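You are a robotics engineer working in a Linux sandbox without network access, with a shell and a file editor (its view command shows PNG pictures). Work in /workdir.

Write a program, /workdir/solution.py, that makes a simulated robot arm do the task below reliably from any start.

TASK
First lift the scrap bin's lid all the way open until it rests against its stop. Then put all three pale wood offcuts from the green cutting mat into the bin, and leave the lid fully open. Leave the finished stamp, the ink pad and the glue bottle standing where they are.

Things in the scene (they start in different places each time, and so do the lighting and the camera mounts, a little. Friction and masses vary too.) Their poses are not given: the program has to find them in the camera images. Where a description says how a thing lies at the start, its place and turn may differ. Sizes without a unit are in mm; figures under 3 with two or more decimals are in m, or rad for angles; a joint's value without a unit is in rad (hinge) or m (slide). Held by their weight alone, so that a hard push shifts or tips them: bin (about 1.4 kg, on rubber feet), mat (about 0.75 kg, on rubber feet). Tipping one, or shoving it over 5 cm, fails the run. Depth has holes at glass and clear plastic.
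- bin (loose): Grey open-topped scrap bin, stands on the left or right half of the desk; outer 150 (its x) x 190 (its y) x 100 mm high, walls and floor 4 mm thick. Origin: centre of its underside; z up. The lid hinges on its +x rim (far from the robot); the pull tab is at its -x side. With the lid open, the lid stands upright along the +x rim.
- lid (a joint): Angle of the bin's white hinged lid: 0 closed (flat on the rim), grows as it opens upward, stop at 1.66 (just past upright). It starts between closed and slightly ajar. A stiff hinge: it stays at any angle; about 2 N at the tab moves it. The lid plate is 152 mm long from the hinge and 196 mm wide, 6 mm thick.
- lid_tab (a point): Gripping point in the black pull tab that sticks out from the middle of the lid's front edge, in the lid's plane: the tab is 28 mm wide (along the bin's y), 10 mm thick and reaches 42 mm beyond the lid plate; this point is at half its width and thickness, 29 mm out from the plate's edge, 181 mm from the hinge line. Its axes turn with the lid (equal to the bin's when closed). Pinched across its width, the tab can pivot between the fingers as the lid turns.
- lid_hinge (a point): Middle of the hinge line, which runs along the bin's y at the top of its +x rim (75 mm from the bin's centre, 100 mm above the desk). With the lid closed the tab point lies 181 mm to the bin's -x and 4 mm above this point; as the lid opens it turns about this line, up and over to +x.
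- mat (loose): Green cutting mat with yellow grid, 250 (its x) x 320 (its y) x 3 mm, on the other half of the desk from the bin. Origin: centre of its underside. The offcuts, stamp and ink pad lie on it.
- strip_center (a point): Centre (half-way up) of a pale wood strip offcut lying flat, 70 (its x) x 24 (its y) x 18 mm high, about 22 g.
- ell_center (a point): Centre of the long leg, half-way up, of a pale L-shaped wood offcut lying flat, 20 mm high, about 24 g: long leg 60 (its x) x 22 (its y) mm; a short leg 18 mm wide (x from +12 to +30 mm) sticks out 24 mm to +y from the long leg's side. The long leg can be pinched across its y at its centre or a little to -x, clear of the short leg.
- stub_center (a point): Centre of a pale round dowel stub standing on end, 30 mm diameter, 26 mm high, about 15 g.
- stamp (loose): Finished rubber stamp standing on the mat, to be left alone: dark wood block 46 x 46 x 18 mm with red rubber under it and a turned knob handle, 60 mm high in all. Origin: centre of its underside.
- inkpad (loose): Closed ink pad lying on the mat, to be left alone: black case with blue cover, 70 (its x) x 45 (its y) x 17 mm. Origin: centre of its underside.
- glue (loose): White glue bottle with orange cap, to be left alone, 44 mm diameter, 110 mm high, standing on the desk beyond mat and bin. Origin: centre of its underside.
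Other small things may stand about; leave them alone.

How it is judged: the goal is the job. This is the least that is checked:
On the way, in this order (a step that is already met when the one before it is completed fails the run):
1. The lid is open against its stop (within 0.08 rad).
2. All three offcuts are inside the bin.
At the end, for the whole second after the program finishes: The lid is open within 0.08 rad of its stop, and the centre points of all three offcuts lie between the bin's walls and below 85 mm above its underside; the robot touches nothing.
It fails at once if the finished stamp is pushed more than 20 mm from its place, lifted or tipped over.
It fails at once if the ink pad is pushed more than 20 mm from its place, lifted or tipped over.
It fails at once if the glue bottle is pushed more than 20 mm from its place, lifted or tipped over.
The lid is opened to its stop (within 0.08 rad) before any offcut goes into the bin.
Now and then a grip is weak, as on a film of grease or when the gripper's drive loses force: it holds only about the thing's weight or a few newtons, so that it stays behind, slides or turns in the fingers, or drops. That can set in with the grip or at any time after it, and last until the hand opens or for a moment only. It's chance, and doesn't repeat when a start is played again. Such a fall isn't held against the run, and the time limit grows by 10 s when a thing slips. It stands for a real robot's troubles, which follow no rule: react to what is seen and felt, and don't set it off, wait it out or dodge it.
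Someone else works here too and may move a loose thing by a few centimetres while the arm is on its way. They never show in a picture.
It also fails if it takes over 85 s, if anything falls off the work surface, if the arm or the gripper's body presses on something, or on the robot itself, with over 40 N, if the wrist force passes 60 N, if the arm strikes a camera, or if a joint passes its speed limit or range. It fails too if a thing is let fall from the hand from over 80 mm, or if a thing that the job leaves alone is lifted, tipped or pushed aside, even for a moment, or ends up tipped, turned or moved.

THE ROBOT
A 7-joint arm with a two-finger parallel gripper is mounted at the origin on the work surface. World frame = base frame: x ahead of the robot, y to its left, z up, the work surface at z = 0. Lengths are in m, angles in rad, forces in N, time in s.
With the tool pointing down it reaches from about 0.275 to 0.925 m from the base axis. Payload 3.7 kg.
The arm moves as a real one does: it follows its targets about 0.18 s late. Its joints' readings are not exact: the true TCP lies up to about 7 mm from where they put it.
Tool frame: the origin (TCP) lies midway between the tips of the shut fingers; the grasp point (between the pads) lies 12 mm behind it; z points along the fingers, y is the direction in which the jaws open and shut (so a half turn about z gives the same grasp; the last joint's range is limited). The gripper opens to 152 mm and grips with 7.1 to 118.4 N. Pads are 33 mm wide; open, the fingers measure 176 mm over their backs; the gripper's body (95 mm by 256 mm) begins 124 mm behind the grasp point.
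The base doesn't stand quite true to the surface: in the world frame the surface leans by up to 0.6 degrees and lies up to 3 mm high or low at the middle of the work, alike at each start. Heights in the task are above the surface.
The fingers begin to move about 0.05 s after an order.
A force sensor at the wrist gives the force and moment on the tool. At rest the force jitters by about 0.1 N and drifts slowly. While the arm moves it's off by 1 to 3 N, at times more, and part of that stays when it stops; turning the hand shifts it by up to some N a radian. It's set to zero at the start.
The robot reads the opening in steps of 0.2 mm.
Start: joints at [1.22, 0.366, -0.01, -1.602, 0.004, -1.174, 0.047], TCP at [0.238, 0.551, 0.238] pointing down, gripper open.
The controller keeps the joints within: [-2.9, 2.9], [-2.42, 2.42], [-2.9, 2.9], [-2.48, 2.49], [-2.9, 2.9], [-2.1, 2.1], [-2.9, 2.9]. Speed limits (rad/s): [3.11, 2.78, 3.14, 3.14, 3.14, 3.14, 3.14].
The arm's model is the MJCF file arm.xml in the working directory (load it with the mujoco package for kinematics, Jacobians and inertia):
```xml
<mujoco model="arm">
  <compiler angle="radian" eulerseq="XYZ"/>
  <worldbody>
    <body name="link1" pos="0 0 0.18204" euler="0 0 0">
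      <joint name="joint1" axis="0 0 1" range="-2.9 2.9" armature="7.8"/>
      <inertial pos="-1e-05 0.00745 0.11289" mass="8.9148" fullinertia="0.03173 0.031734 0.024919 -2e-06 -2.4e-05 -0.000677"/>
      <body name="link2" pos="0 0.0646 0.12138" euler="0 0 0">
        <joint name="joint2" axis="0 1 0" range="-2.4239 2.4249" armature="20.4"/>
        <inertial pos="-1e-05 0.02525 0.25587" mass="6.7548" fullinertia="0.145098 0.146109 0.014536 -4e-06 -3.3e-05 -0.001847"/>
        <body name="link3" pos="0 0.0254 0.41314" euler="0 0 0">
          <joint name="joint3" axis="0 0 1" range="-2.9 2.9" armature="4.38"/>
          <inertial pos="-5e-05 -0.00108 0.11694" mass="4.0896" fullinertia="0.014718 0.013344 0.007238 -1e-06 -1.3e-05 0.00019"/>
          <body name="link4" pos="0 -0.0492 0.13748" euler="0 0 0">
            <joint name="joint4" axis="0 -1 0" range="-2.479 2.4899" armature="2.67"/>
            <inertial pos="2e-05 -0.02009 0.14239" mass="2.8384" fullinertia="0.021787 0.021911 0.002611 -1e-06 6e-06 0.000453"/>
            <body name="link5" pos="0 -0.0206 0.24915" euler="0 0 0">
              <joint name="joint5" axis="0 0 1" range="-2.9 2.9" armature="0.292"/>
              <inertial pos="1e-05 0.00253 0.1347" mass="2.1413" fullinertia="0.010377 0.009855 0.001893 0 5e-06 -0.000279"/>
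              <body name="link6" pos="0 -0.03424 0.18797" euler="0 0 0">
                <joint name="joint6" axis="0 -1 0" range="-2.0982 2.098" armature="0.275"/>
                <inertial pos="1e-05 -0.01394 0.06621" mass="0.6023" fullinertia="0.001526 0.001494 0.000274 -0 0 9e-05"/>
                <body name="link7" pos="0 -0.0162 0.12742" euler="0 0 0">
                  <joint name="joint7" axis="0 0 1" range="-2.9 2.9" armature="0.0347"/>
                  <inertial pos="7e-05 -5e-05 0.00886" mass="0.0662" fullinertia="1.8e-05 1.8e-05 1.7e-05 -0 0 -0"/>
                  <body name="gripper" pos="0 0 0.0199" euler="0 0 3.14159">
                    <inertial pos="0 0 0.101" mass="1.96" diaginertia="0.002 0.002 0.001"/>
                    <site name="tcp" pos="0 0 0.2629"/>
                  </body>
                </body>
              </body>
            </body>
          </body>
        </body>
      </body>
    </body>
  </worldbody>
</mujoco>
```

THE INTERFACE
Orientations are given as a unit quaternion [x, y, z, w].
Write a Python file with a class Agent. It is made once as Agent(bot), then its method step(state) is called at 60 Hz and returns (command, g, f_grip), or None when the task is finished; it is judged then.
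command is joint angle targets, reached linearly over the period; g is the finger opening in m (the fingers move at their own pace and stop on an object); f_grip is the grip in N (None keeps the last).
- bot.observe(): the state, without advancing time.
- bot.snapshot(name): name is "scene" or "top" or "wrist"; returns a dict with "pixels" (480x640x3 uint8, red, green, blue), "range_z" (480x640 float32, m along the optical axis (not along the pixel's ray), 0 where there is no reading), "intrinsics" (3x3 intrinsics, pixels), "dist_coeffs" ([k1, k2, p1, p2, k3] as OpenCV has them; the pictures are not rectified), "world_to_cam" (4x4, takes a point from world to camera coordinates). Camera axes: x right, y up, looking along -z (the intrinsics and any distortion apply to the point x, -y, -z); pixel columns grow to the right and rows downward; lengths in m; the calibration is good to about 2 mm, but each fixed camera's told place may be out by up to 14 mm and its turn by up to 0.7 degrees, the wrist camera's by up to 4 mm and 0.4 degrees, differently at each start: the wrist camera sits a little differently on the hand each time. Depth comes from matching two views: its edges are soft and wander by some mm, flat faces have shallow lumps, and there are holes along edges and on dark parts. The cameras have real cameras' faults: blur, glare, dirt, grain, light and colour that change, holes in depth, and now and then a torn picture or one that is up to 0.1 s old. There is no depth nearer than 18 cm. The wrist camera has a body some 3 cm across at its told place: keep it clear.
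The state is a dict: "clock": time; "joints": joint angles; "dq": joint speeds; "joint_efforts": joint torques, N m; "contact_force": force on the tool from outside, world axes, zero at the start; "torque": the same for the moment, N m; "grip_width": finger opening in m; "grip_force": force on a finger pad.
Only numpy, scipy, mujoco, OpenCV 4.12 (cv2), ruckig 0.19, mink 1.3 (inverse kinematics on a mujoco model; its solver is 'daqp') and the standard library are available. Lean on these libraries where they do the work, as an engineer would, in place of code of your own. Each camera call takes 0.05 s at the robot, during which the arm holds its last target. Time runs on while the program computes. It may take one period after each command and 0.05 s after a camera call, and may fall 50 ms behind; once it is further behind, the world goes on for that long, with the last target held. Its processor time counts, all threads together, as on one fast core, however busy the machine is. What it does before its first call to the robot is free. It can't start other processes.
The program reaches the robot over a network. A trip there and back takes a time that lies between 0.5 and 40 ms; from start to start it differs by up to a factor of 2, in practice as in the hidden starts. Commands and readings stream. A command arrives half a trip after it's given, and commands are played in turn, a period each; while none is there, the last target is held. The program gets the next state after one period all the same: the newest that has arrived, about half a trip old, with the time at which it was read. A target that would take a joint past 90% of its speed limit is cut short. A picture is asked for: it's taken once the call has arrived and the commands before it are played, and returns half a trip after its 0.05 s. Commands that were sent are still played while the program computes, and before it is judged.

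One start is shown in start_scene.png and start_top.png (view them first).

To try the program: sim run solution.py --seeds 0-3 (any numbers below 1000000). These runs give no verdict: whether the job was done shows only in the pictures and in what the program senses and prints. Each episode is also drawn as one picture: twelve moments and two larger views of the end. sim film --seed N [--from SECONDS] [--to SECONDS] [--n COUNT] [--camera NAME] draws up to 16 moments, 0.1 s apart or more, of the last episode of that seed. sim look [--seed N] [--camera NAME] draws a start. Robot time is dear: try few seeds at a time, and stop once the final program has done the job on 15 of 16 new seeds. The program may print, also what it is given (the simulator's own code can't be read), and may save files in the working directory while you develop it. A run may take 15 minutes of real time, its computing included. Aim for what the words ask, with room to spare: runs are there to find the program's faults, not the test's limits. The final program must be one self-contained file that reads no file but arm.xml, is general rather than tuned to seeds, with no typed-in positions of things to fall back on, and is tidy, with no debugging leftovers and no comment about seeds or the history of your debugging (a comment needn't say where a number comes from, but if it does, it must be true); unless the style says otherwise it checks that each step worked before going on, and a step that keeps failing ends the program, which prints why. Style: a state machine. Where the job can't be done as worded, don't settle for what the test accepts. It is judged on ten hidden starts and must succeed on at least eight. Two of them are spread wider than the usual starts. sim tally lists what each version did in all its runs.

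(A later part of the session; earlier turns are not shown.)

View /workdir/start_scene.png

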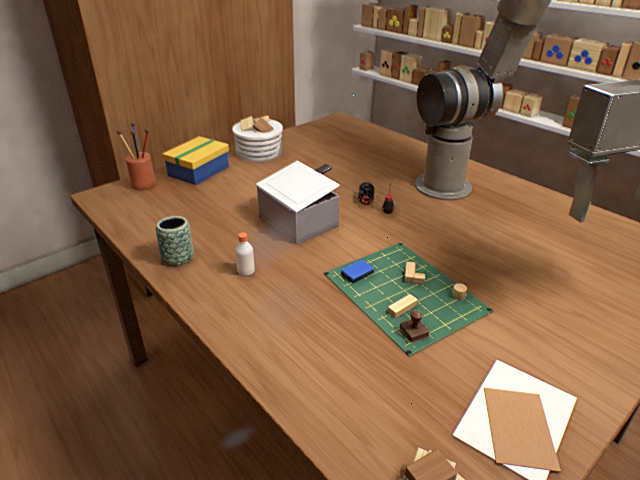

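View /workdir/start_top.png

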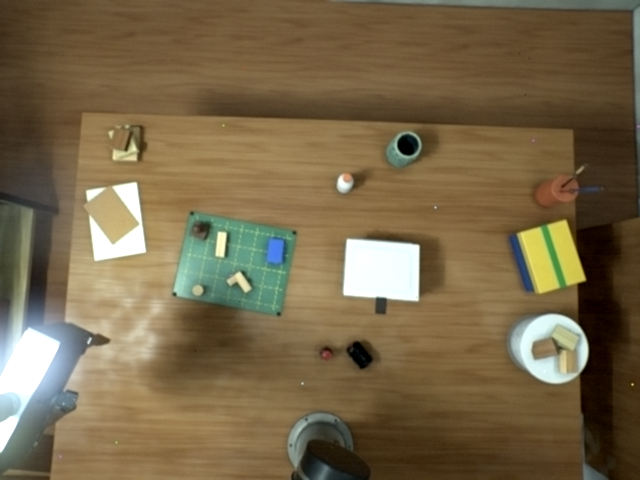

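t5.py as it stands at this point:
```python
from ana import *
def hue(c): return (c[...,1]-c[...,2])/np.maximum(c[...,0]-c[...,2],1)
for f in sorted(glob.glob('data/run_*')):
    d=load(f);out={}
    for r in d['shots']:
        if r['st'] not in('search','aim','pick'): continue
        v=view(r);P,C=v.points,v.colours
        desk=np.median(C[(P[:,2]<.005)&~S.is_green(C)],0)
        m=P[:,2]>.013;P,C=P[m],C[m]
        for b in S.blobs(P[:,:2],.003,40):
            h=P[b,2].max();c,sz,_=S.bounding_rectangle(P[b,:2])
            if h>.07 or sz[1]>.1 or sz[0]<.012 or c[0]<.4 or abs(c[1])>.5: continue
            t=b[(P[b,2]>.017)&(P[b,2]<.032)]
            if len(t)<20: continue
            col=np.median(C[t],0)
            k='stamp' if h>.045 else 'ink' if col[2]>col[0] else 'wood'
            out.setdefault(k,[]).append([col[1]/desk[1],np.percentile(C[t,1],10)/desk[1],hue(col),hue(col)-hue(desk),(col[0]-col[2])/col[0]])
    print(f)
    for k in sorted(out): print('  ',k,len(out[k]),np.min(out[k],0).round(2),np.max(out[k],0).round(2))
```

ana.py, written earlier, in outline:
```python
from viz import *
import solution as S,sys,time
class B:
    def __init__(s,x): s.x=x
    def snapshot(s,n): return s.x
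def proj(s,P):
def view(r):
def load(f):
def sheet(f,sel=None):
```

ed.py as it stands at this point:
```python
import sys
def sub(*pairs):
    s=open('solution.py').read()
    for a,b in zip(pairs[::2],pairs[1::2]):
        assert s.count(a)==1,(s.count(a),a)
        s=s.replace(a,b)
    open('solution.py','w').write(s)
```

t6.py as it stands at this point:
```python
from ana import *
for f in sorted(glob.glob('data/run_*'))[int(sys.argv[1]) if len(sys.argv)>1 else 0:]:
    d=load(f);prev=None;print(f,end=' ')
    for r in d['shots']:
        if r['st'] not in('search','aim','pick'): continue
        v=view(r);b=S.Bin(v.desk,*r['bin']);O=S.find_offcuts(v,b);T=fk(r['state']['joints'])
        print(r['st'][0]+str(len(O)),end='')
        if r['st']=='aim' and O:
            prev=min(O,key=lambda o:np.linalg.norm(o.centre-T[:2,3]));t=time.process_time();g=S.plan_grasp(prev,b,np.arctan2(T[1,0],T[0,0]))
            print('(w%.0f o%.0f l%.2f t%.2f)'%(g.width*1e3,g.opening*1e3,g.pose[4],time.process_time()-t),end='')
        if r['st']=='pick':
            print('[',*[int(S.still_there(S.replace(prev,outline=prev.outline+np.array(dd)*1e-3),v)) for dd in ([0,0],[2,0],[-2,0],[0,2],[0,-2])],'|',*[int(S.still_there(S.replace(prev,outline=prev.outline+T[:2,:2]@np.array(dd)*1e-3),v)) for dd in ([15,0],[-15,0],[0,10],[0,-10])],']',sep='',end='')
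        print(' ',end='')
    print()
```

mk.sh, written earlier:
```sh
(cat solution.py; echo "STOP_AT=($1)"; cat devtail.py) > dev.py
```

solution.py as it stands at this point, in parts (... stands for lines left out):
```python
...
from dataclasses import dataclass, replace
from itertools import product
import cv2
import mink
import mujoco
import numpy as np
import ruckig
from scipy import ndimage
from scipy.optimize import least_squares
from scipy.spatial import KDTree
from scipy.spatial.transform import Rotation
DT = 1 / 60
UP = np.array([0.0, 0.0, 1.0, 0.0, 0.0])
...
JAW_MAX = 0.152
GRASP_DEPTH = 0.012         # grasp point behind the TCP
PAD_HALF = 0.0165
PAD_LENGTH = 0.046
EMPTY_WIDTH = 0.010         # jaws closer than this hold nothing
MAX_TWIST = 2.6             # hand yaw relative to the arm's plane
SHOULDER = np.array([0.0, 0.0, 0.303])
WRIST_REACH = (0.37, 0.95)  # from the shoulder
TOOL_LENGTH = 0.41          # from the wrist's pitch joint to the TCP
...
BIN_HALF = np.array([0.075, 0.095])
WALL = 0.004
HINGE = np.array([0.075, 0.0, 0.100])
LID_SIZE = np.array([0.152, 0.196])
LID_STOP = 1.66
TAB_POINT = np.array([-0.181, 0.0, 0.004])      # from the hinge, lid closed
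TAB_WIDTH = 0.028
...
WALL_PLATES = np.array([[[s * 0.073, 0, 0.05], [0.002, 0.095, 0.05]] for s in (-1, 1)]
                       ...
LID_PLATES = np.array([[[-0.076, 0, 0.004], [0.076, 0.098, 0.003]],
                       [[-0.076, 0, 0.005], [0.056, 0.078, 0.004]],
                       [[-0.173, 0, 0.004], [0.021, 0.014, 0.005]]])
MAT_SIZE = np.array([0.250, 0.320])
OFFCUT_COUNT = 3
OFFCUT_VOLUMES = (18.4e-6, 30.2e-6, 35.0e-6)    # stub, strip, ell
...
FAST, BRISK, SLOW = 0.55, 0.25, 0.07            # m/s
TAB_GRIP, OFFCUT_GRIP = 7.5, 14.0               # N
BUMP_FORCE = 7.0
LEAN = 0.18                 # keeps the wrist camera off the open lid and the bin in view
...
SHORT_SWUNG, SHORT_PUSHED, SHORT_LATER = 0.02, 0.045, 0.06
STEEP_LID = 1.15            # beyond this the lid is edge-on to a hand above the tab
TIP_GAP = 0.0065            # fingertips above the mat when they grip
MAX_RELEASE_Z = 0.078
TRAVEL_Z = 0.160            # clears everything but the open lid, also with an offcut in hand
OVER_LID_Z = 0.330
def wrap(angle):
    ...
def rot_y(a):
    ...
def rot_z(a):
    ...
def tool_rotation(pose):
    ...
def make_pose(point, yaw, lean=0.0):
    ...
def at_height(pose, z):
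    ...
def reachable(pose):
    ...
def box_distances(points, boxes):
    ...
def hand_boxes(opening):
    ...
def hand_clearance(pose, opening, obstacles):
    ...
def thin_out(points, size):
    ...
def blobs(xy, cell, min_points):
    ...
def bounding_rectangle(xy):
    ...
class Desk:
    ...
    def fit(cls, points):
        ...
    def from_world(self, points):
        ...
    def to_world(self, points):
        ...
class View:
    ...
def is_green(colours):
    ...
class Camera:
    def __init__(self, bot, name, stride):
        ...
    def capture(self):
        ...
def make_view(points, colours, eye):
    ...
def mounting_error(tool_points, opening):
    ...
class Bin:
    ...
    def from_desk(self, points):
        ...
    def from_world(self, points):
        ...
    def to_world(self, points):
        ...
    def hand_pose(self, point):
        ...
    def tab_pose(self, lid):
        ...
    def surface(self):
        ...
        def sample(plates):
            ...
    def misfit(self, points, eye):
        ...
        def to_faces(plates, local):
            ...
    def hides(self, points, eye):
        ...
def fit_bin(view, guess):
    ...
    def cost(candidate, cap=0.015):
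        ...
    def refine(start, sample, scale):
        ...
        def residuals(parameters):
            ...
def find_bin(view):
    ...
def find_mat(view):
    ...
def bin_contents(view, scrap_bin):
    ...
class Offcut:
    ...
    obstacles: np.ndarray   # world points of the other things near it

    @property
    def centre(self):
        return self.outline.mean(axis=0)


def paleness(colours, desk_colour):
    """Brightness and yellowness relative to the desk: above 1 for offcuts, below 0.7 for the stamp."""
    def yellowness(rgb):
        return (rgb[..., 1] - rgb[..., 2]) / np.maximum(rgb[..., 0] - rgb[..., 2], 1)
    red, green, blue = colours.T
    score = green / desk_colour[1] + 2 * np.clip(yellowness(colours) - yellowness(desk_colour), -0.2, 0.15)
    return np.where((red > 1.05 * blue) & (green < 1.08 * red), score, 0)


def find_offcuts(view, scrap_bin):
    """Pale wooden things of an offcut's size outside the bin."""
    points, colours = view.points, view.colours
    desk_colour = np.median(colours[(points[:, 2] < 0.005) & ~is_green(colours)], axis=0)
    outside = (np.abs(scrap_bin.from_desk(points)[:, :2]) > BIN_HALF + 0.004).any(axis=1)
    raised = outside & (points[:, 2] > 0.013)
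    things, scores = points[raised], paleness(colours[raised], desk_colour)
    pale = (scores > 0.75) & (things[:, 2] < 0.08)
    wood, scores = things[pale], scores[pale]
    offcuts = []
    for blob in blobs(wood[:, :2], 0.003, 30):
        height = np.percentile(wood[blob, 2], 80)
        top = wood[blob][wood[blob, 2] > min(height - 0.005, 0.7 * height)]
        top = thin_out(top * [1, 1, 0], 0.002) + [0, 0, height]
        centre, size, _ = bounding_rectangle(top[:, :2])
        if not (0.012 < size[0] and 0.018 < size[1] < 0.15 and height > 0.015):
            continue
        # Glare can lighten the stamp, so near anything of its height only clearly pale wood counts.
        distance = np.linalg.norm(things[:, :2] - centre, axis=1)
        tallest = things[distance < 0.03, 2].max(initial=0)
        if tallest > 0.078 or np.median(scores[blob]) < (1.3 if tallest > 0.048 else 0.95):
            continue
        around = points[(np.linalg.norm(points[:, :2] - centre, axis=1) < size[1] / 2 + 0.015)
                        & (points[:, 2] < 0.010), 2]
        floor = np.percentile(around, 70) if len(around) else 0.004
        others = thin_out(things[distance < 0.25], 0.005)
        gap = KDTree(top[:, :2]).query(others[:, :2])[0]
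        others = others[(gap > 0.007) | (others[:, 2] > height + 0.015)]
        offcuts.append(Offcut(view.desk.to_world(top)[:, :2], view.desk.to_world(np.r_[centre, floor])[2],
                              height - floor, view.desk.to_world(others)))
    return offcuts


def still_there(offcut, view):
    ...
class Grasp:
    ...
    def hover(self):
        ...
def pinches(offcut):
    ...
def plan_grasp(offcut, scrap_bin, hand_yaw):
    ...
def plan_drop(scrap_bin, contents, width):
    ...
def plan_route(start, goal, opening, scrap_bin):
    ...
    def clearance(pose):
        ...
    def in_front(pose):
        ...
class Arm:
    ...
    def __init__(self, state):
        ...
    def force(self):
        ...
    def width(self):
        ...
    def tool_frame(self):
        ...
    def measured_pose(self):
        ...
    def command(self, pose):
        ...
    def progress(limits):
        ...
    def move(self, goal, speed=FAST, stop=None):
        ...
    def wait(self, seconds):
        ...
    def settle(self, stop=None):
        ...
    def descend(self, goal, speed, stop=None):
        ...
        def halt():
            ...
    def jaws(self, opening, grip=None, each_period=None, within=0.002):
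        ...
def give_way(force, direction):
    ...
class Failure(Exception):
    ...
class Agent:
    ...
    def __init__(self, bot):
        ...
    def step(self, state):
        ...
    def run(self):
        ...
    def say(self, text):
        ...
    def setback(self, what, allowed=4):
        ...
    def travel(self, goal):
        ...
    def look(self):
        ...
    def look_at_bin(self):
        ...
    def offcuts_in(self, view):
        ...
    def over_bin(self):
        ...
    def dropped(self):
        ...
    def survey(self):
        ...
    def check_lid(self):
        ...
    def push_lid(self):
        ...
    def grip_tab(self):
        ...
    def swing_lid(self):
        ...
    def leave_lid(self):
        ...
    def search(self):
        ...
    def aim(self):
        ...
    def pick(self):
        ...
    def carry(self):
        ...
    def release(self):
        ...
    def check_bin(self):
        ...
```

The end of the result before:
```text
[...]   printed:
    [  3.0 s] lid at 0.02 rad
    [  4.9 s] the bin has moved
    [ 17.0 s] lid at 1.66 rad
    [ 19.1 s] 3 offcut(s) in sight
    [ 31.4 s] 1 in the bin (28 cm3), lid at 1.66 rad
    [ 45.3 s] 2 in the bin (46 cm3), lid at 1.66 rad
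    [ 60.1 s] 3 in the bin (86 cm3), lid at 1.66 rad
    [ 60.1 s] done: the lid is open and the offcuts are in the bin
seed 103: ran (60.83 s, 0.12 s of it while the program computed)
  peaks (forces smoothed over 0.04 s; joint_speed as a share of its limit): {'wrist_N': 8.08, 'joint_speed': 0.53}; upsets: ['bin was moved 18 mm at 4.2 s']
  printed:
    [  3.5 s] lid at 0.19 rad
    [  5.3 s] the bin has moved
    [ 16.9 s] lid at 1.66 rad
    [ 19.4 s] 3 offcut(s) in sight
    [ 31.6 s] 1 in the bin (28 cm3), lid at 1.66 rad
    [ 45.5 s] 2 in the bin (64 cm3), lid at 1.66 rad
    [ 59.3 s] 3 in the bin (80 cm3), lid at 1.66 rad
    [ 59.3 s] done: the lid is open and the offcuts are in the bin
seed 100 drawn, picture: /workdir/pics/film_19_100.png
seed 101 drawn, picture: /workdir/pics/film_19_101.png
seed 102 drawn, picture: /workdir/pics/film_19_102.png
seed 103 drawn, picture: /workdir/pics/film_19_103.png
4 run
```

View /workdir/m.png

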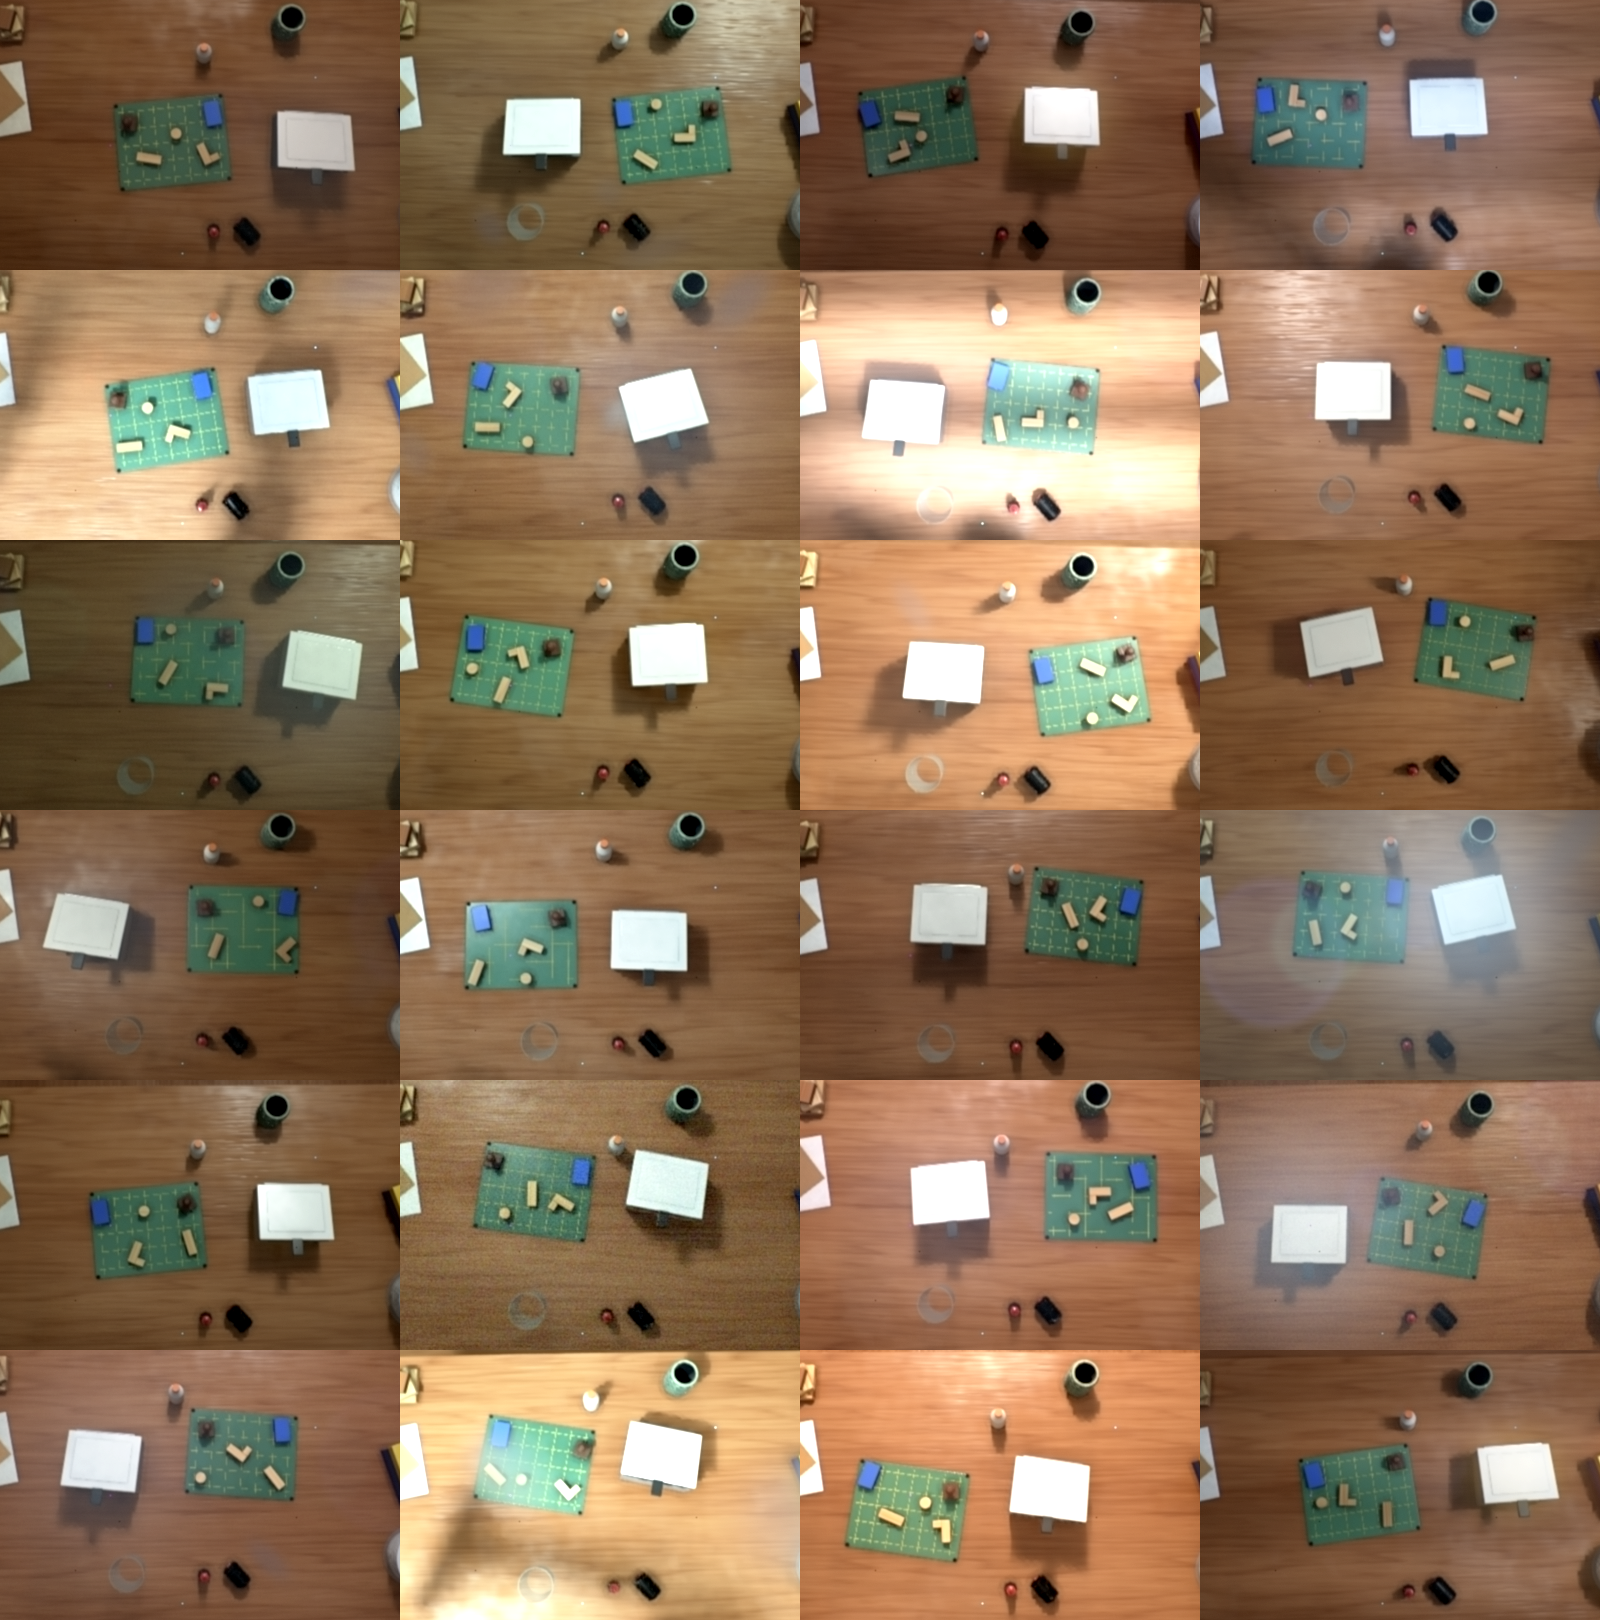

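```bash
cd /workdir; export OPENBLAS_NUM_THREADS=1; mkdir -p old; mv data/run_* old/; sh mk.sh ""; sim run dev.py --seeds 521,506,515,517 | cut -c1-220; python t5.py
```

```text
seed 521: ran (59.09 s, 0.25 s of it while the program computed)
  peaks (forces smoothed over 0.04 s; joint_speed as a share of its limit): {'wrist_N': 7.41, 'joint_speed': 0.63}
  printed:
    data/run_9274448.pkl
    [  3.8 s] lid at 0.25 rad
    [ 15.7 s] lid at 1.66 rad
    [ 17.9 s] 3 offcut(s) in sight
    [ 30.1 s] 1 in the bin (34 cm3), lid at 1.66 rad
    [ 32.2 s] the offcut needs another approach
    [ 44.2 s] 2 in the bin (51 cm3), lid at 1.66 rad
    [ 57.6 s] 3 in the bin (88 cm3), lid at 1.66 rad
    [ 57.6 s] done: the lid is open and the offcuts are in the bin
    survey@0.0 check_lid@0.0 grip_tab@3.8 swing_lid@7.3 leave_lid@12.9 check_lid@13.9 search@15.7 aim@17.9 pick@19.7 carry@23.9 release@26.1 check_bin@29.1 aim@30.1 pick@33.8 carry@38.0 release@39.8 check_bin@42.8 aim@44
    mount [ 2.  -2.2 -0.5]
seed 506: ran (62.36 s, 0.17 s of it while the program computed)
  peaks (forces smoothed over 0.04 s; joint_speed as a share of its limit): {'wrist_N': 8.25, 'joint_speed': 0.61}; upsets: ['bin was moved 34 mm at 3.6 s']
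  printed:
    data/run_9274519.pkl
    [  2.9 s] lid at 0.15 rad
    [  4.7 s] the bin has moved
    [ 16.8 s] lid at 1.66 rad
    [ 19.4 s] 3 offcut(s) in sight
    [ 31.9 s] 1 in the bin (29 cm3), lid at 1.66 rad
    [ 45.8 s] 2 in the bin (46 cm3), lid at 1.66 rad
    [ 60.9 s] 3 in the bin (78 cm3), lid at 1.66 rad
    [ 60.9 s] done: the lid is open and the offcuts are in the bin
    survey@0.0 check_lid@0.0 grip_tab@2.9 grip_tab@4.7 swing_lid@8.5 leave_lid@14.4 check_lid@15.4 search@16.8 aim@19.4 pick@21.2 carry@25.5 release@27.5 check_bin@30.9 aim@31.9 pick@34.4 carry@38.7 release@41.2 check_bi
    mount [-0.5 -1.1 -1.3]
seed 515: ran (60.34 s, 0.37 s of it while the program computed)
  peaks (forces smoothed over 0.04 s; joint_speed as a share of its limit): {'wrist_N': 7.68, 'joint_speed': 0.69}
  printed:
    data/run_9275046.pkl
    [  3.8 s] lid at 0.02 rad
    [ 16.5 s] lid at 1.65 rad
    [ 18.7 s] 3 offcut(s) in sight
    [ 31.4 s] 1 in the bin (29 cm3), lid at 1.65 rad
    [ 44.3 s] 2 in the bin (64 cm3), lid at 1.65 rad
    [ 58.7 s] 3 in the bin (76 cm3), lid at 1.65 rad
    [ 58.7 s] done: the lid is open and the offcuts are in the bin
    survey@0.0 check_lid@0.0 grip_tab@3.8 swing_lid@7.5 leave_lid@13.7 check_lid@14.7 search@16.5 aim@18.7 pick@20.4 carry@24.7 release@27.1 check_bin@30.3 aim@31.4 pick@33.4 carry@37.8 release@39.6 check_bin@43.0 aim@44
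    mount [ 2.8  1.2 -1.8]
seed 517: ran (64.46 s, 0.29 s of it while the program computed)
  peaks (forces smoothed over 0.04 s; joint_speed as a share of its limit): {'wrist_N': 7.53, 'joint_speed': 0.42}; upsets: ['bin was moved 17 mm at 4.4 s']
  printed:
    data/run_9274442.pkl
    [  3.6 s] lid at 0.18 rad
    [  5.4 s] the bin has moved
    [ 16.9 s] lid at 1.66 rad
    [ 19.3 s] 3 offcut(s) in sight
    [ 31.3 s] 1 in the bin (29 cm3), lid at 1.66 rad
    [ 37.6 s] the fingers do not hold the offcut
    [ 50.0 s] 2 in the bin (44 cm3), lid at 1.66 rad
    [ 63.0 s] 3 in the bin (82 cm3), lid at 1.66 rad
    [ 63.0 s] done: the lid is open and the offcuts are in the bin
    survey@0.0 check_lid@0.0 grip_tab@3.6 grip_tab@5.4 swing_lid@8.4 leave_lid@14.2 check_lid@15.2 search@16.9 aim@19.3 pick@20.7 carry@25.1 release@27.2 check_bin@30.3 aim@31.3 pick@33.7 aim@38.8 pick@39.1 carry@43.5 re
    mount [-2.4 -2.5  2.1]
seed 506 drawn, picture: /workdir/pics/film_23_506.png
seed 515 drawn, picture: /workdir/pics/film_23_515.png
seed 517 drawn, picture: /workdir/pics/film_23_517.png
seed 521 drawn, picture: /workdir/pics/film_23_521.png
4 run
data/run_9274442.pkl
   ink 9 [  0.9    0.87 -79.   -79.41  -1.24] [  0.95   0.91 -74.   -74.4   -1.05]
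   stamp 7 [ 0.68  0.25  0.36 -0.05  0.35] [0.78 0.36 0.44 0.04 0.42]
   wood 18 [1.44 1.03 0.54 0.13 0.43] [1.69 1.6  0.6  0.19 0.46]
data/run_9274448.pkl
   ink 7 [  0.73   0.63 -95.   -95.46  -1.66] [  1.02   0.98 -70.   -70.45  -1.51]
   stamp 6 [ 0.32  0.23  0.42 -0.09  0.2 ] [0.95 0.82 0.65 0.2  0.46]
   wood 18 [0.99 0.83 0.59 0.13 0.18] [1.87 1.66 0.73 0.28 0.43]
data/run_9274519.pkl
   ink 5 [  0.6    0.52 -78.   -78.79  -1.2 ] [  1.     0.94 -34.   -34.7   -0.59]
   stamp 6 [ 0.52  0.36  0.45 -0.45  0.4 ] [ 0.76  0.5   0.49 -0.21  0.46]
   wood 16 [ 0.9   0.63  0.46 -0.26  0.02] [1.28 1.28 1.   0.31 0.42]
data/run_9275046.pkl
   ink 7 [  0.75   0.56 -76.   -76.49  -1.38] [  0.83   0.8  -71.   -71.48  -1.18]
   stamp 7 [ 0.51  0.27  0.39 -0.1   0.34] [ 0.6   0.4   0.47 -0.01  0.43]
   wood 17 [0.74 0.44 0.63 0.15 0.33] [1.71 1.51 0.77 0.29 0.45]
```

```bash
cd /workdir; export OPENBLAS_NUM_THREADS=1; cat > t8.py <<'E'
from ana import *
T=[]
for f in sys.argv[1:]:
    for i,r in enumerate(load(f'data/run_{f}.pkl')['shots']):
        if r['st'] not in('search','aim','pick'): continue
        v=view(r);P,C=v.points,v.colours;s=r['shot'];im=bgr(s);sh=fk(r['state']['joints'])[:3,:3]@r['mounting']
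        desk=np.median(C[(P[:,2]<.005)&~S.is_green(C)],0);mat=np.median(C[(P[:,2]<.008)&S.is_green(C)],0)
        m=P[:,2]>.013;P,C=P[m],C[m];o=[]
        for b in S.blobs(P[:,:2],.003,40):
            h=P[b,2].max();c,sz,_=S.bounding_rectangle(P[b,:2])
            t=b[(P[b,2]>.017)&(P[b,2]<.032)]
            if h>.07 or sz[1]>.1 or sz[0]<.012 or len(t)<20: continue
            col=np.median(C[t],0)
            if col[2]>col[0]*1.1: continue
            o.append(('S' if h>.045 else 'w')+str(col.astype(int))+'%.2f/%.2f'%tuple(np.percentile(S.paleness(C[t],desk),[10,50])))
        print(i,r['st'],desk.astype(int),mat.astype(int),*o)
        for oc in S.find_offcuts(v,S.Bin(v.desk,*r['bin'])):
            for p in proj(s,np.c_[oc.outline,np.full(len(oc.outline),oc.floor+oc.height)]+sh): cv2.circle(im,tuple(int(round(x)) for x in p),0,(0,0,255))
        T.append(im[:370])
while len(T)%3: T.append(T[0]*0)
cv2.imwrite('m.png',np.vstack([np.hstack(T[i:i+3]) for i in range(0,len(T),3)]))
E
python t8.py 9274448 9274519
```

View /workdir/m.png

```text
8 search [167 119  80] [ 98 127  99] w[245 223 162]1.96/2.17 w[241 215 155]1.86/2.11 w[239 208 150]1.88/2.05 S[96 74 56]0.45/0.59 w[204 166 117]1.31/1.65
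9 aim [171 124  84] [ 98 130 101] w[232 204 146]1.57/1.95 w[238 204 145]1.71/1.95 w[247 222 161]1.94/2.09 S[75 57 42]0.29/0.39
10 pick [172 129  85] [ 98 134 104] w[179 154 110]1.30/1.44 w[250 226 166]1.80/2.05 w[241 208 147]1.53/1.90 S[80 59 44]0.16/0.28 w[181 169 148]1.36/1.59
13 aim [160 113  74] [ 91 122  94] w[238 208 149]1.86/2.14 w[236 200 143]1.86/2.07 S[53 40 29]0.19/0.29
14 aim [163 115  76] [ 91 123  95] w[237 202 142]1.81/2.06 w[239 209 150]1.59/2.12 S[50 37 27]0.16/0.27
15 pick [182 131  87] [72 94 72] w[254 232 171]1.71/2.07 w[250 225 163]1.44/2.02
18 aim [175 125  84] [ 87 116  89] w[193 162 116]1.27/1.56 S[127 118 102]0.98/1.23
19 pick [192 138  94] [70 96 73] w[166 137  95]1.08/1.28
9 search [251 219 149] [196 239 192] S[90 63 46]-0.22/-0.08 w[255 255 226]1.46/1.46 w[255 255 235]1.45/1.46 w[255 255 228]1.41/1.46 S[207 163 124]0.16/0.38
10 aim [248 220 154] [193 238 192] w[255 255 234]1.45/1.46 w[255 255 234]0.81/1.46 w[255 255 235]0.00/1.27 S[191 148 106]-0.01/0.31
11 pick [226 200 133] [191 241 194] w[255 255 249]0.00/0.00 w[255 255 243]0.00/0.00 w[255 255 249]0.00/0.00 w[233 181 136]0.31/0.52
14 aim [250 218 146] [180 230 180] w[255 255 231]1.21/1.47 w[255 255 220]1.31/1.47 S[209 165 125]0.05/0.37
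15 pick [254 246 180] [148 188 143] w[255 255 251]0.00/0.00 w[255 255 238]0.00/1.25 S[159 127  96]0.03/0.12
18 aim [253 236 172] [185 234 186] S[72 60 47]-0.22/-0.09 w[255 255 221]1.31/1.38 S[205 159 119]0.09/0.27
19 pick [253 246 187] [183 237 187] w[82 61 49]-0.22/-0.15 S[57 50 39]-0.25/-0.03 w[255 255 216]0.35/1.25 S[205 153 111]-0.02/0.22
```

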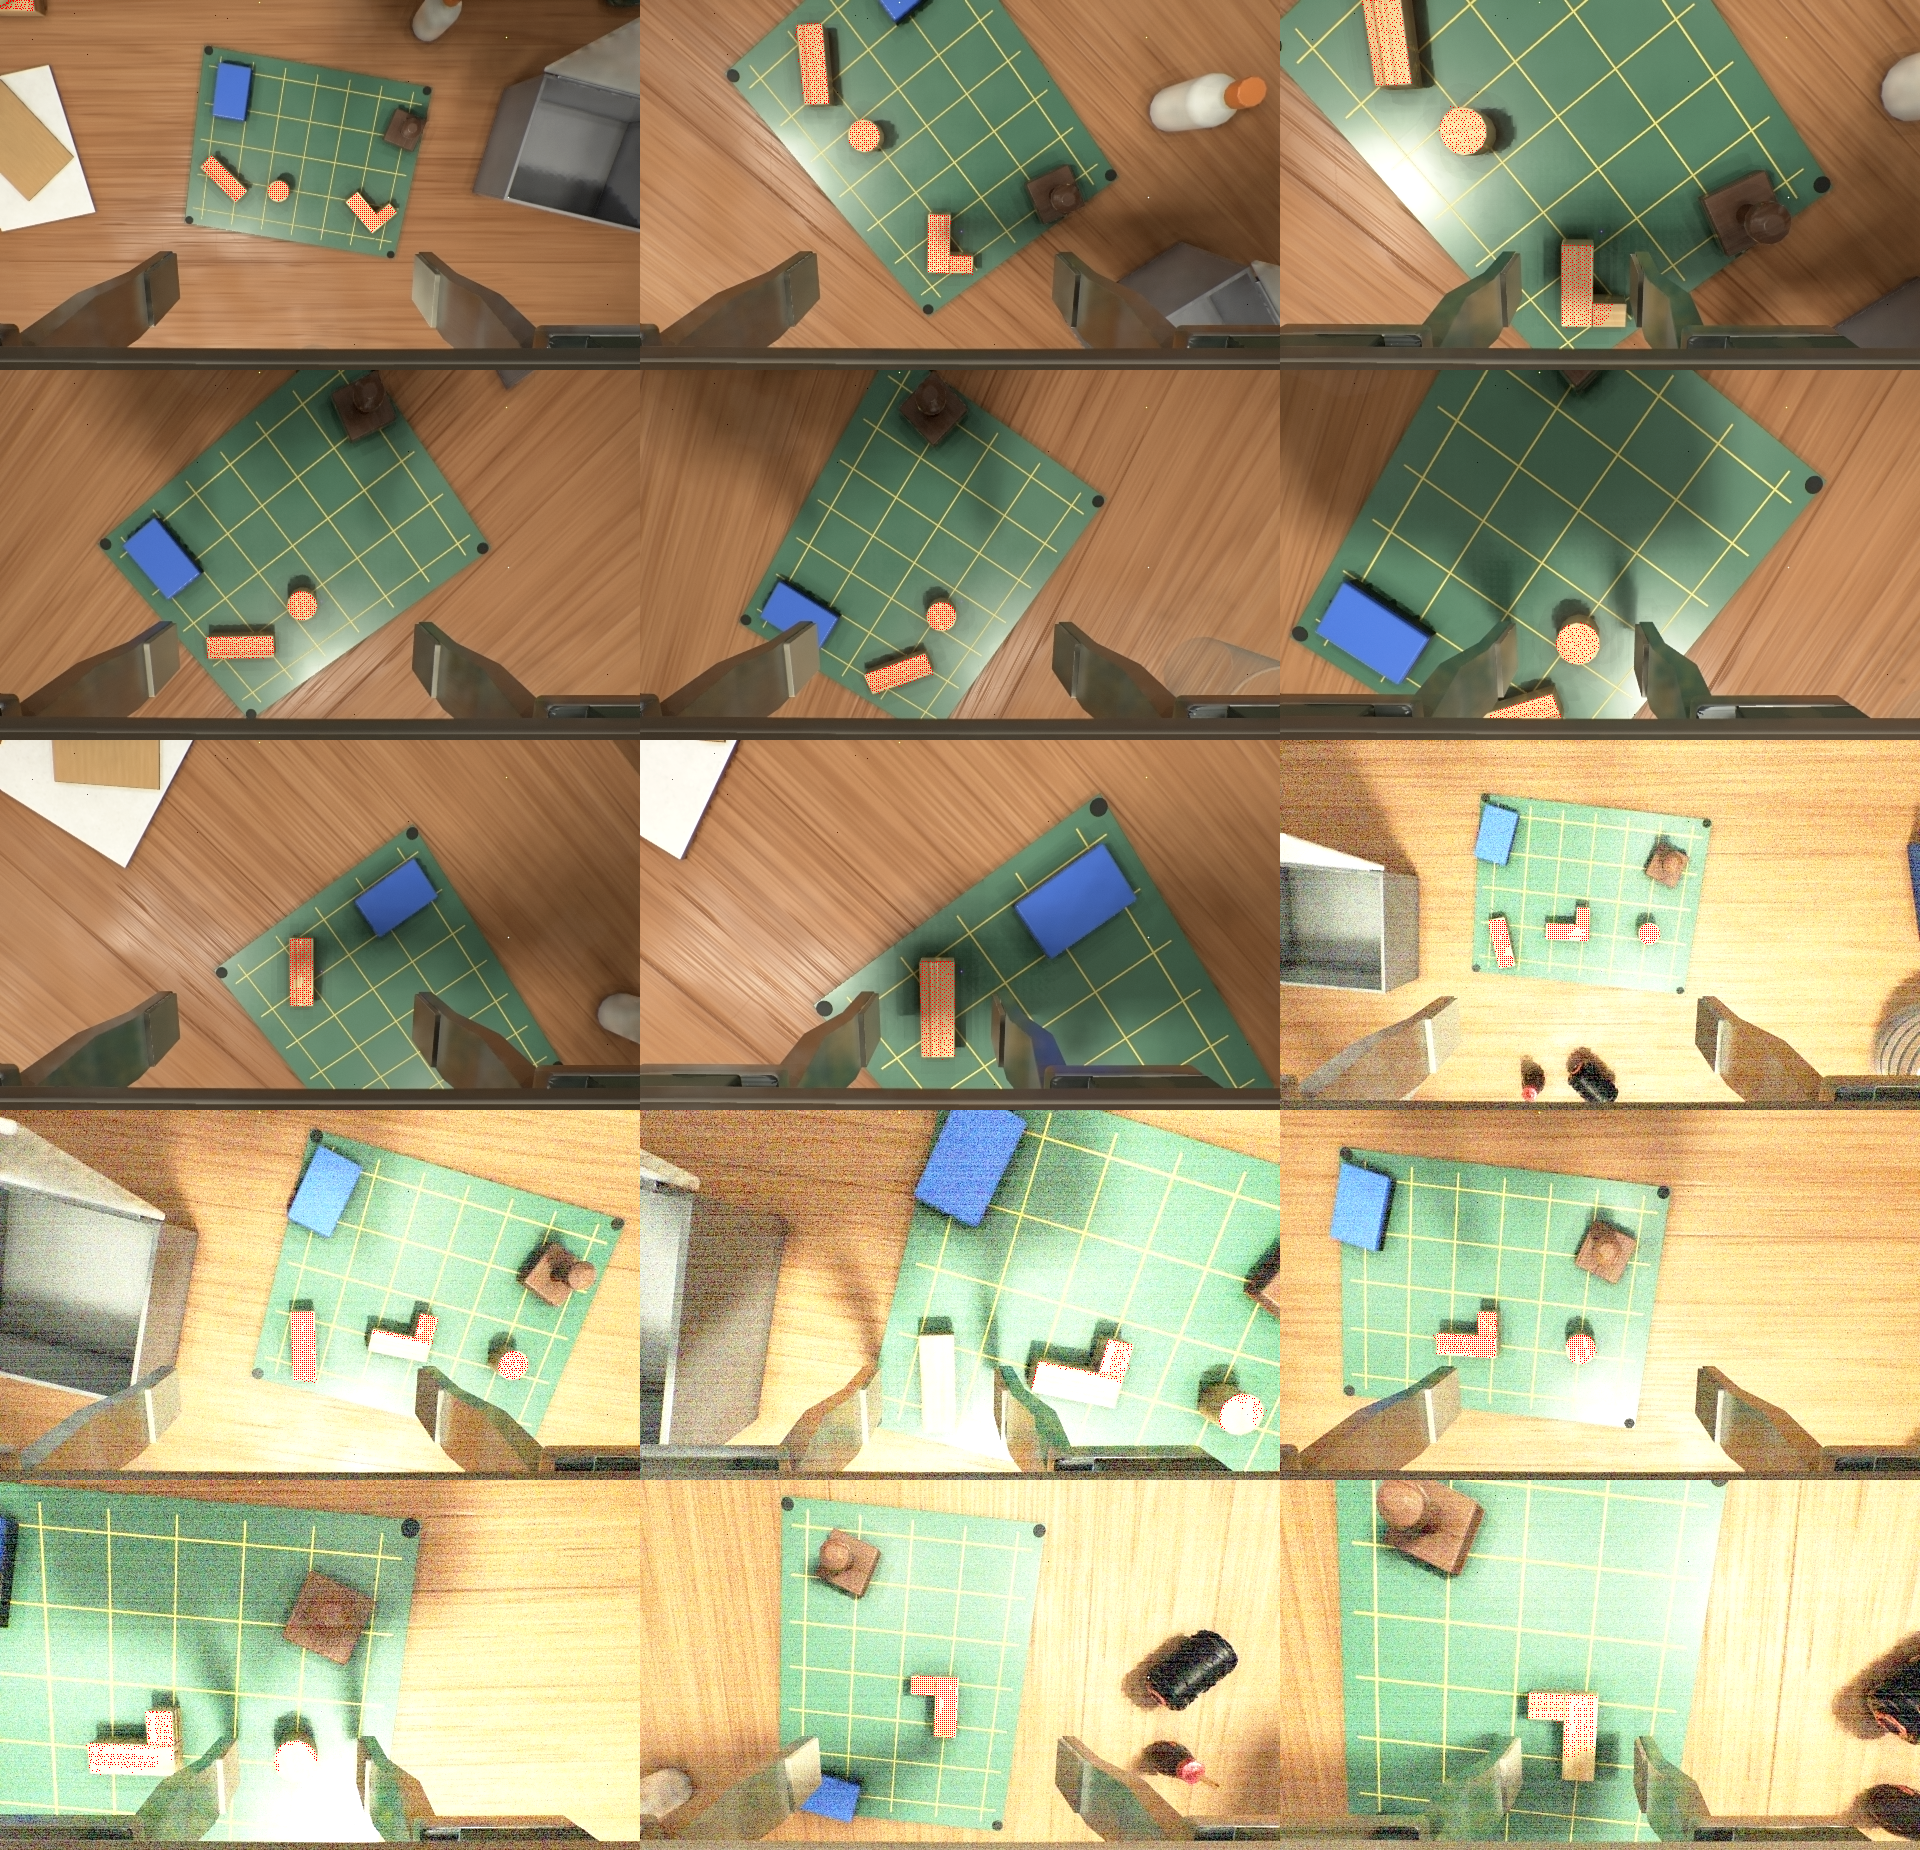

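```bash
cd /workdir; export OPENBLAS_NUM_THREADS=1; cat > e13.py <<'E'
from ed import sub
def between(a,b):
    s=open('solution.py').read();i=s.index(a);return s[i:s.index(b,i)]
sub(between('def paleness','def find_offcuts'),'''def blown_out(colours):
    return (colours[:, :2] > 245).all(axis=1) & (colours[:, 2] > 225)


def paleness(colours, desk_colour):
    """Brightness and yellowness relative to the desk: above 1 for offcuts, well below for the stamp."""
    def yellowness(rgb):
        return (rgb[..., 1] - rgb[..., 2]) / np.maximum(rgb[..., 0] - rgb[..., 2], 1)
    desk_yellowness = yellowness(desk_colour)
    if desk_colour[0] > 235:        # a clipped red channel makes the desk look yellower than it is
        desk_yellowness = min(desk_yellowness, 0.56)
    red, green, blue = colours.T
    score = green / desk_colour[1] + 2 * np.clip(yellowness(colours) - desk_yellowness, -0.2, 0.15)
    woody = (red > 1.05 * blue) & (green < 1.08 * red)
    return np.where(blown_out(colours), 1.2, np.where(woody, score, 0))


''',
'wood, scores = things[pale], scores[pale]','wood, scores, white = things[pale], scores[pale], blown_out(colours[raised][pale])',
'''        around = points[''','''        # White may also be glare on the ink pad: all of its cover, or a patch within it.
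        outline = KDTree(top[:, :2])
        if white[blob].mean() > 0.3:
            level = things[~pale & (distance < 0.06) & (np.abs(things[:, 2] - height) < 0.003)]
            patch = np.sum(outline.query(level[:, :2])[0] < 0.008) > 0.3 * len(blob)
            cover = size[0] > 0.036 and cv2.contourArea(
                cv2.convexHull(top[:, :2].astype(np.float32))) > 0.92 * size.prod()
            if patch or cover:
                continue
        around = points[''',
'gap = KDTree(top[:, :2]).query','gap = outline.query')
E
python e13.py; python t6.py; cd old; cd ..; sed 's#data/run_#old/run_#' t6.py > t6o.py; python t6o.py | cut -c1-260; python t8.py 9274519; cat > t9.py <<'E'
# paint glare on the ink pad / stamp and make sure neither becomes an offcut
from ana import *
for f in sorted(glob.glob('data/run_*')):
  for r in load(f)['shots']:
    if r['st'] not in('search','aim'): continue
    v=view(r);b=S.Bin(v.desk,*r['bin']);O=S.find_offcuts(v,b);P=v.points
    ink=(v.colours[:,2]>1.3*v.colours[:,0])&(P[:,2]>.013)&(P[:,2]<.025)
    res=[]
    if ink.sum()>300:
      c=np.median(P[ink,:2],0)
      for off,rad in((0,.015),(0,.025),(.02,.03),(0,.05)):
        w=S.replace(v,colours=v.colours.copy());w.colours[(np.linalg.norm(P[:,:2]-c-off,axis=1)<rad)]=255
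        res.append(sum(np.linalg.norm(o.centre-c)<.035 for o in S.find_offcuts(w,b)))
    w=S.replace(v,colours=v.colours.copy())
    for o in O: w.colours[np.linalg.norm(P[:,:2]-o.centre,axis=1)<.04]=255
    print(''.join(map(str,res)),f'{len(S.find_offcuts(w,b))}/{len(O)}',end=' | ')
  print()
E
python t9.py
```

View /workdir/m.png

```text
data/run_9274442.pkl s3 a3(w24 o56 l0.00 t0.01) p2[11111|0000] a2(w26 o76 l0.00 t0.05) p2[11111|0000] a2(w26 o76 l0.00 t0.04) p2[11111|0000] a1(w21 o53 l0.00 t0.01) p1[11111|0000] 
data/run_9274448.pkl s4 a3(w20 o70 l0.00 t0.01) p3[11111|0000] a2(w27 o77 l0.00 t0.05) a2(w26 o76 l0.00 t0.04) p2[11111|0000] a1(w22 o72 l0.00 t0.01) p1[11111|0000] 
data/run_9274519.pkl s3 a3(w22 o72 l0.00 t0.01) p3[11111|0000] a2(w26 o76 l0.00 t0.04) p2[11111|0000] a1(w22 o72 l0.00 t0.01) p1[11111|0000] 
data/run_9275046.pkl s3 a3(w23 o73 l0.00 t0.02) p3[11111|0000] a2(w20 o70 l0.00 t0.01) p2[11111|0000] a1(w26 o76 l0.00 t0.04) p1[10111|0000] 
old/run_258487.pkl s3 a3(w24 o74 l0.00 t0.01) p1[11111|0000] s2 a2(w26 o76 l0.00 t0.04) p2[11111|0000] a1(w20 o52 l0.00 t0.01) p1[11111|0000] s0 s0 s0 s0 s0 s0 s0 s0 s0 
old/run_258511.pkl s3 a3(w26 o76 l0.00 t0.04) p1[11111|0000] a3(w20 o70 l0.00 t0.01) p2[11111|0000] a1(w20 o70 l0.00 t0.01) p1[11111|0000] 
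old/run_88955107.pkl s3 a3(w27 o77 l0.00 t0.04) a3(w26 o76 l0.00 t0.04) a2(w22 o72 l0.00 t0.01) a1(w21 o71 l0.00 t0.01) 
old/run_92178953.pkl s3 a3(w21 o37 l0.00 t0.01) 
old/run_94599680.pkl s3 a3(w23 o73 l0.00 t0.01) p3[11111|0000] a2(w26 o76 l0.00 t0.04) p2[11111|0000] a1(w20 o70 l0.00 t0.01) p1[11111|0000] 
old/run_94599936.pkl s3 a3(w21 o37 l0.00 t0.01) p3[11111|0000] a2(w22 o72 l0.25 t0.02) p2[11111|0000] a1(w26 o76 l0.00 t0.04) p1[11111|0000] 
old/run_94600013.pkl s3 a2(w22 o72 l0.00 t0.01) p1[11111|0000] a2(w29 o79 l0.00 t0.01) a2(w26 o76 l0.00 t0.04) p2[11111|0000] a1(w21 o71 l0.00 t0.01) p1[11111|0000] 
old/run_94601048.pkl s3 a2(w22 o72 l0.00 t0.02) p3[11111|0000] a3(w21 o71 l0.00 t0.01) p3[11111|0000] a2(w26 o76 l0.00 t0.04) p2[11111|0000] a2(w27 o77 l0.00 t0.04) p2[11111|0000] a1(w24 o74 l0.00 t0.01) p1[11111|0000] 
old/run_98103177.pkl 
old/run_98104482.pkl s3 a3(w27 o77 l0.00 t0.04) p2[11111|0000] s3 a3(w27 o77 l0.00 t0.05) p3[11111|0000] a3(w21 o71 l0.00 t0.01) p2[11111|0000] a3(w21 o71 l0.00 t0.01) p2[11111|0000] a1(w22 o72 l0.00 t0.01) p1[11111|0000] 
9 search [251 219 149] [196 239 192] S[90 63 46]-0.22/0.05 w[255 255 226]1.20/1.20 w[255 255 235]1.20/1.20 w[255 255 228]1.20/1.20 S[207 163 124]0.37/0.59
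10 aim [248 220 154] [193 238 192] w[255 255 234]1.20/1.20 w[255 255 234]0.93/1.20 w[255 255 235]1.20/1.20 S[191 148 106]0.06/0.52
11 pick [226 200 133] [191 241 194] w[255 255 249]1.20/1.20 w[255 255 243]0.95/1.20 w[255 255 249]1.20/1.20 w[233 181 136]0.31/0.52
14 aim [250 218 146] [180 230 180] w[255 255 231]1.20/1.20 w[255 255 220]1.20/1.47 S[209 165 125]0.26/0.56
15 pick [254 246 180] [148 188 143] w[255 255 251]1.20/1.20 w[255 255 238]1.20/1.20 S[159 127  96]0.14/0.40
18 aim [253 236 172] [185 234 186] S[72 60 47]-0.19/0.08 w[255 255 221]1.20/1.35 S[205 159 119]0.22/0.47
19 pick [253 246 187] [183 237 187] w[82 61 49]-0.20/-0.06 S[57 50 39]-0.22/0.00 w[255 255 216]0.94/1.20 S[205 153 111]0.06/0.41
0000 3/3 | 0000 3/3 | 0000 2/2 | 0000 2/2 | 0000 1/1 | 
0000 4/4 |  3/3 | 0000 2/2 | 0101 2/2 | 0000 1/1 | 
0000 3/3 | 0000 3/3 | 0000 2/2 | 0101 1/1 | 
0000 3/3 | 0000 3/3 | 0000 2/2 | 0101 1/1 |
```

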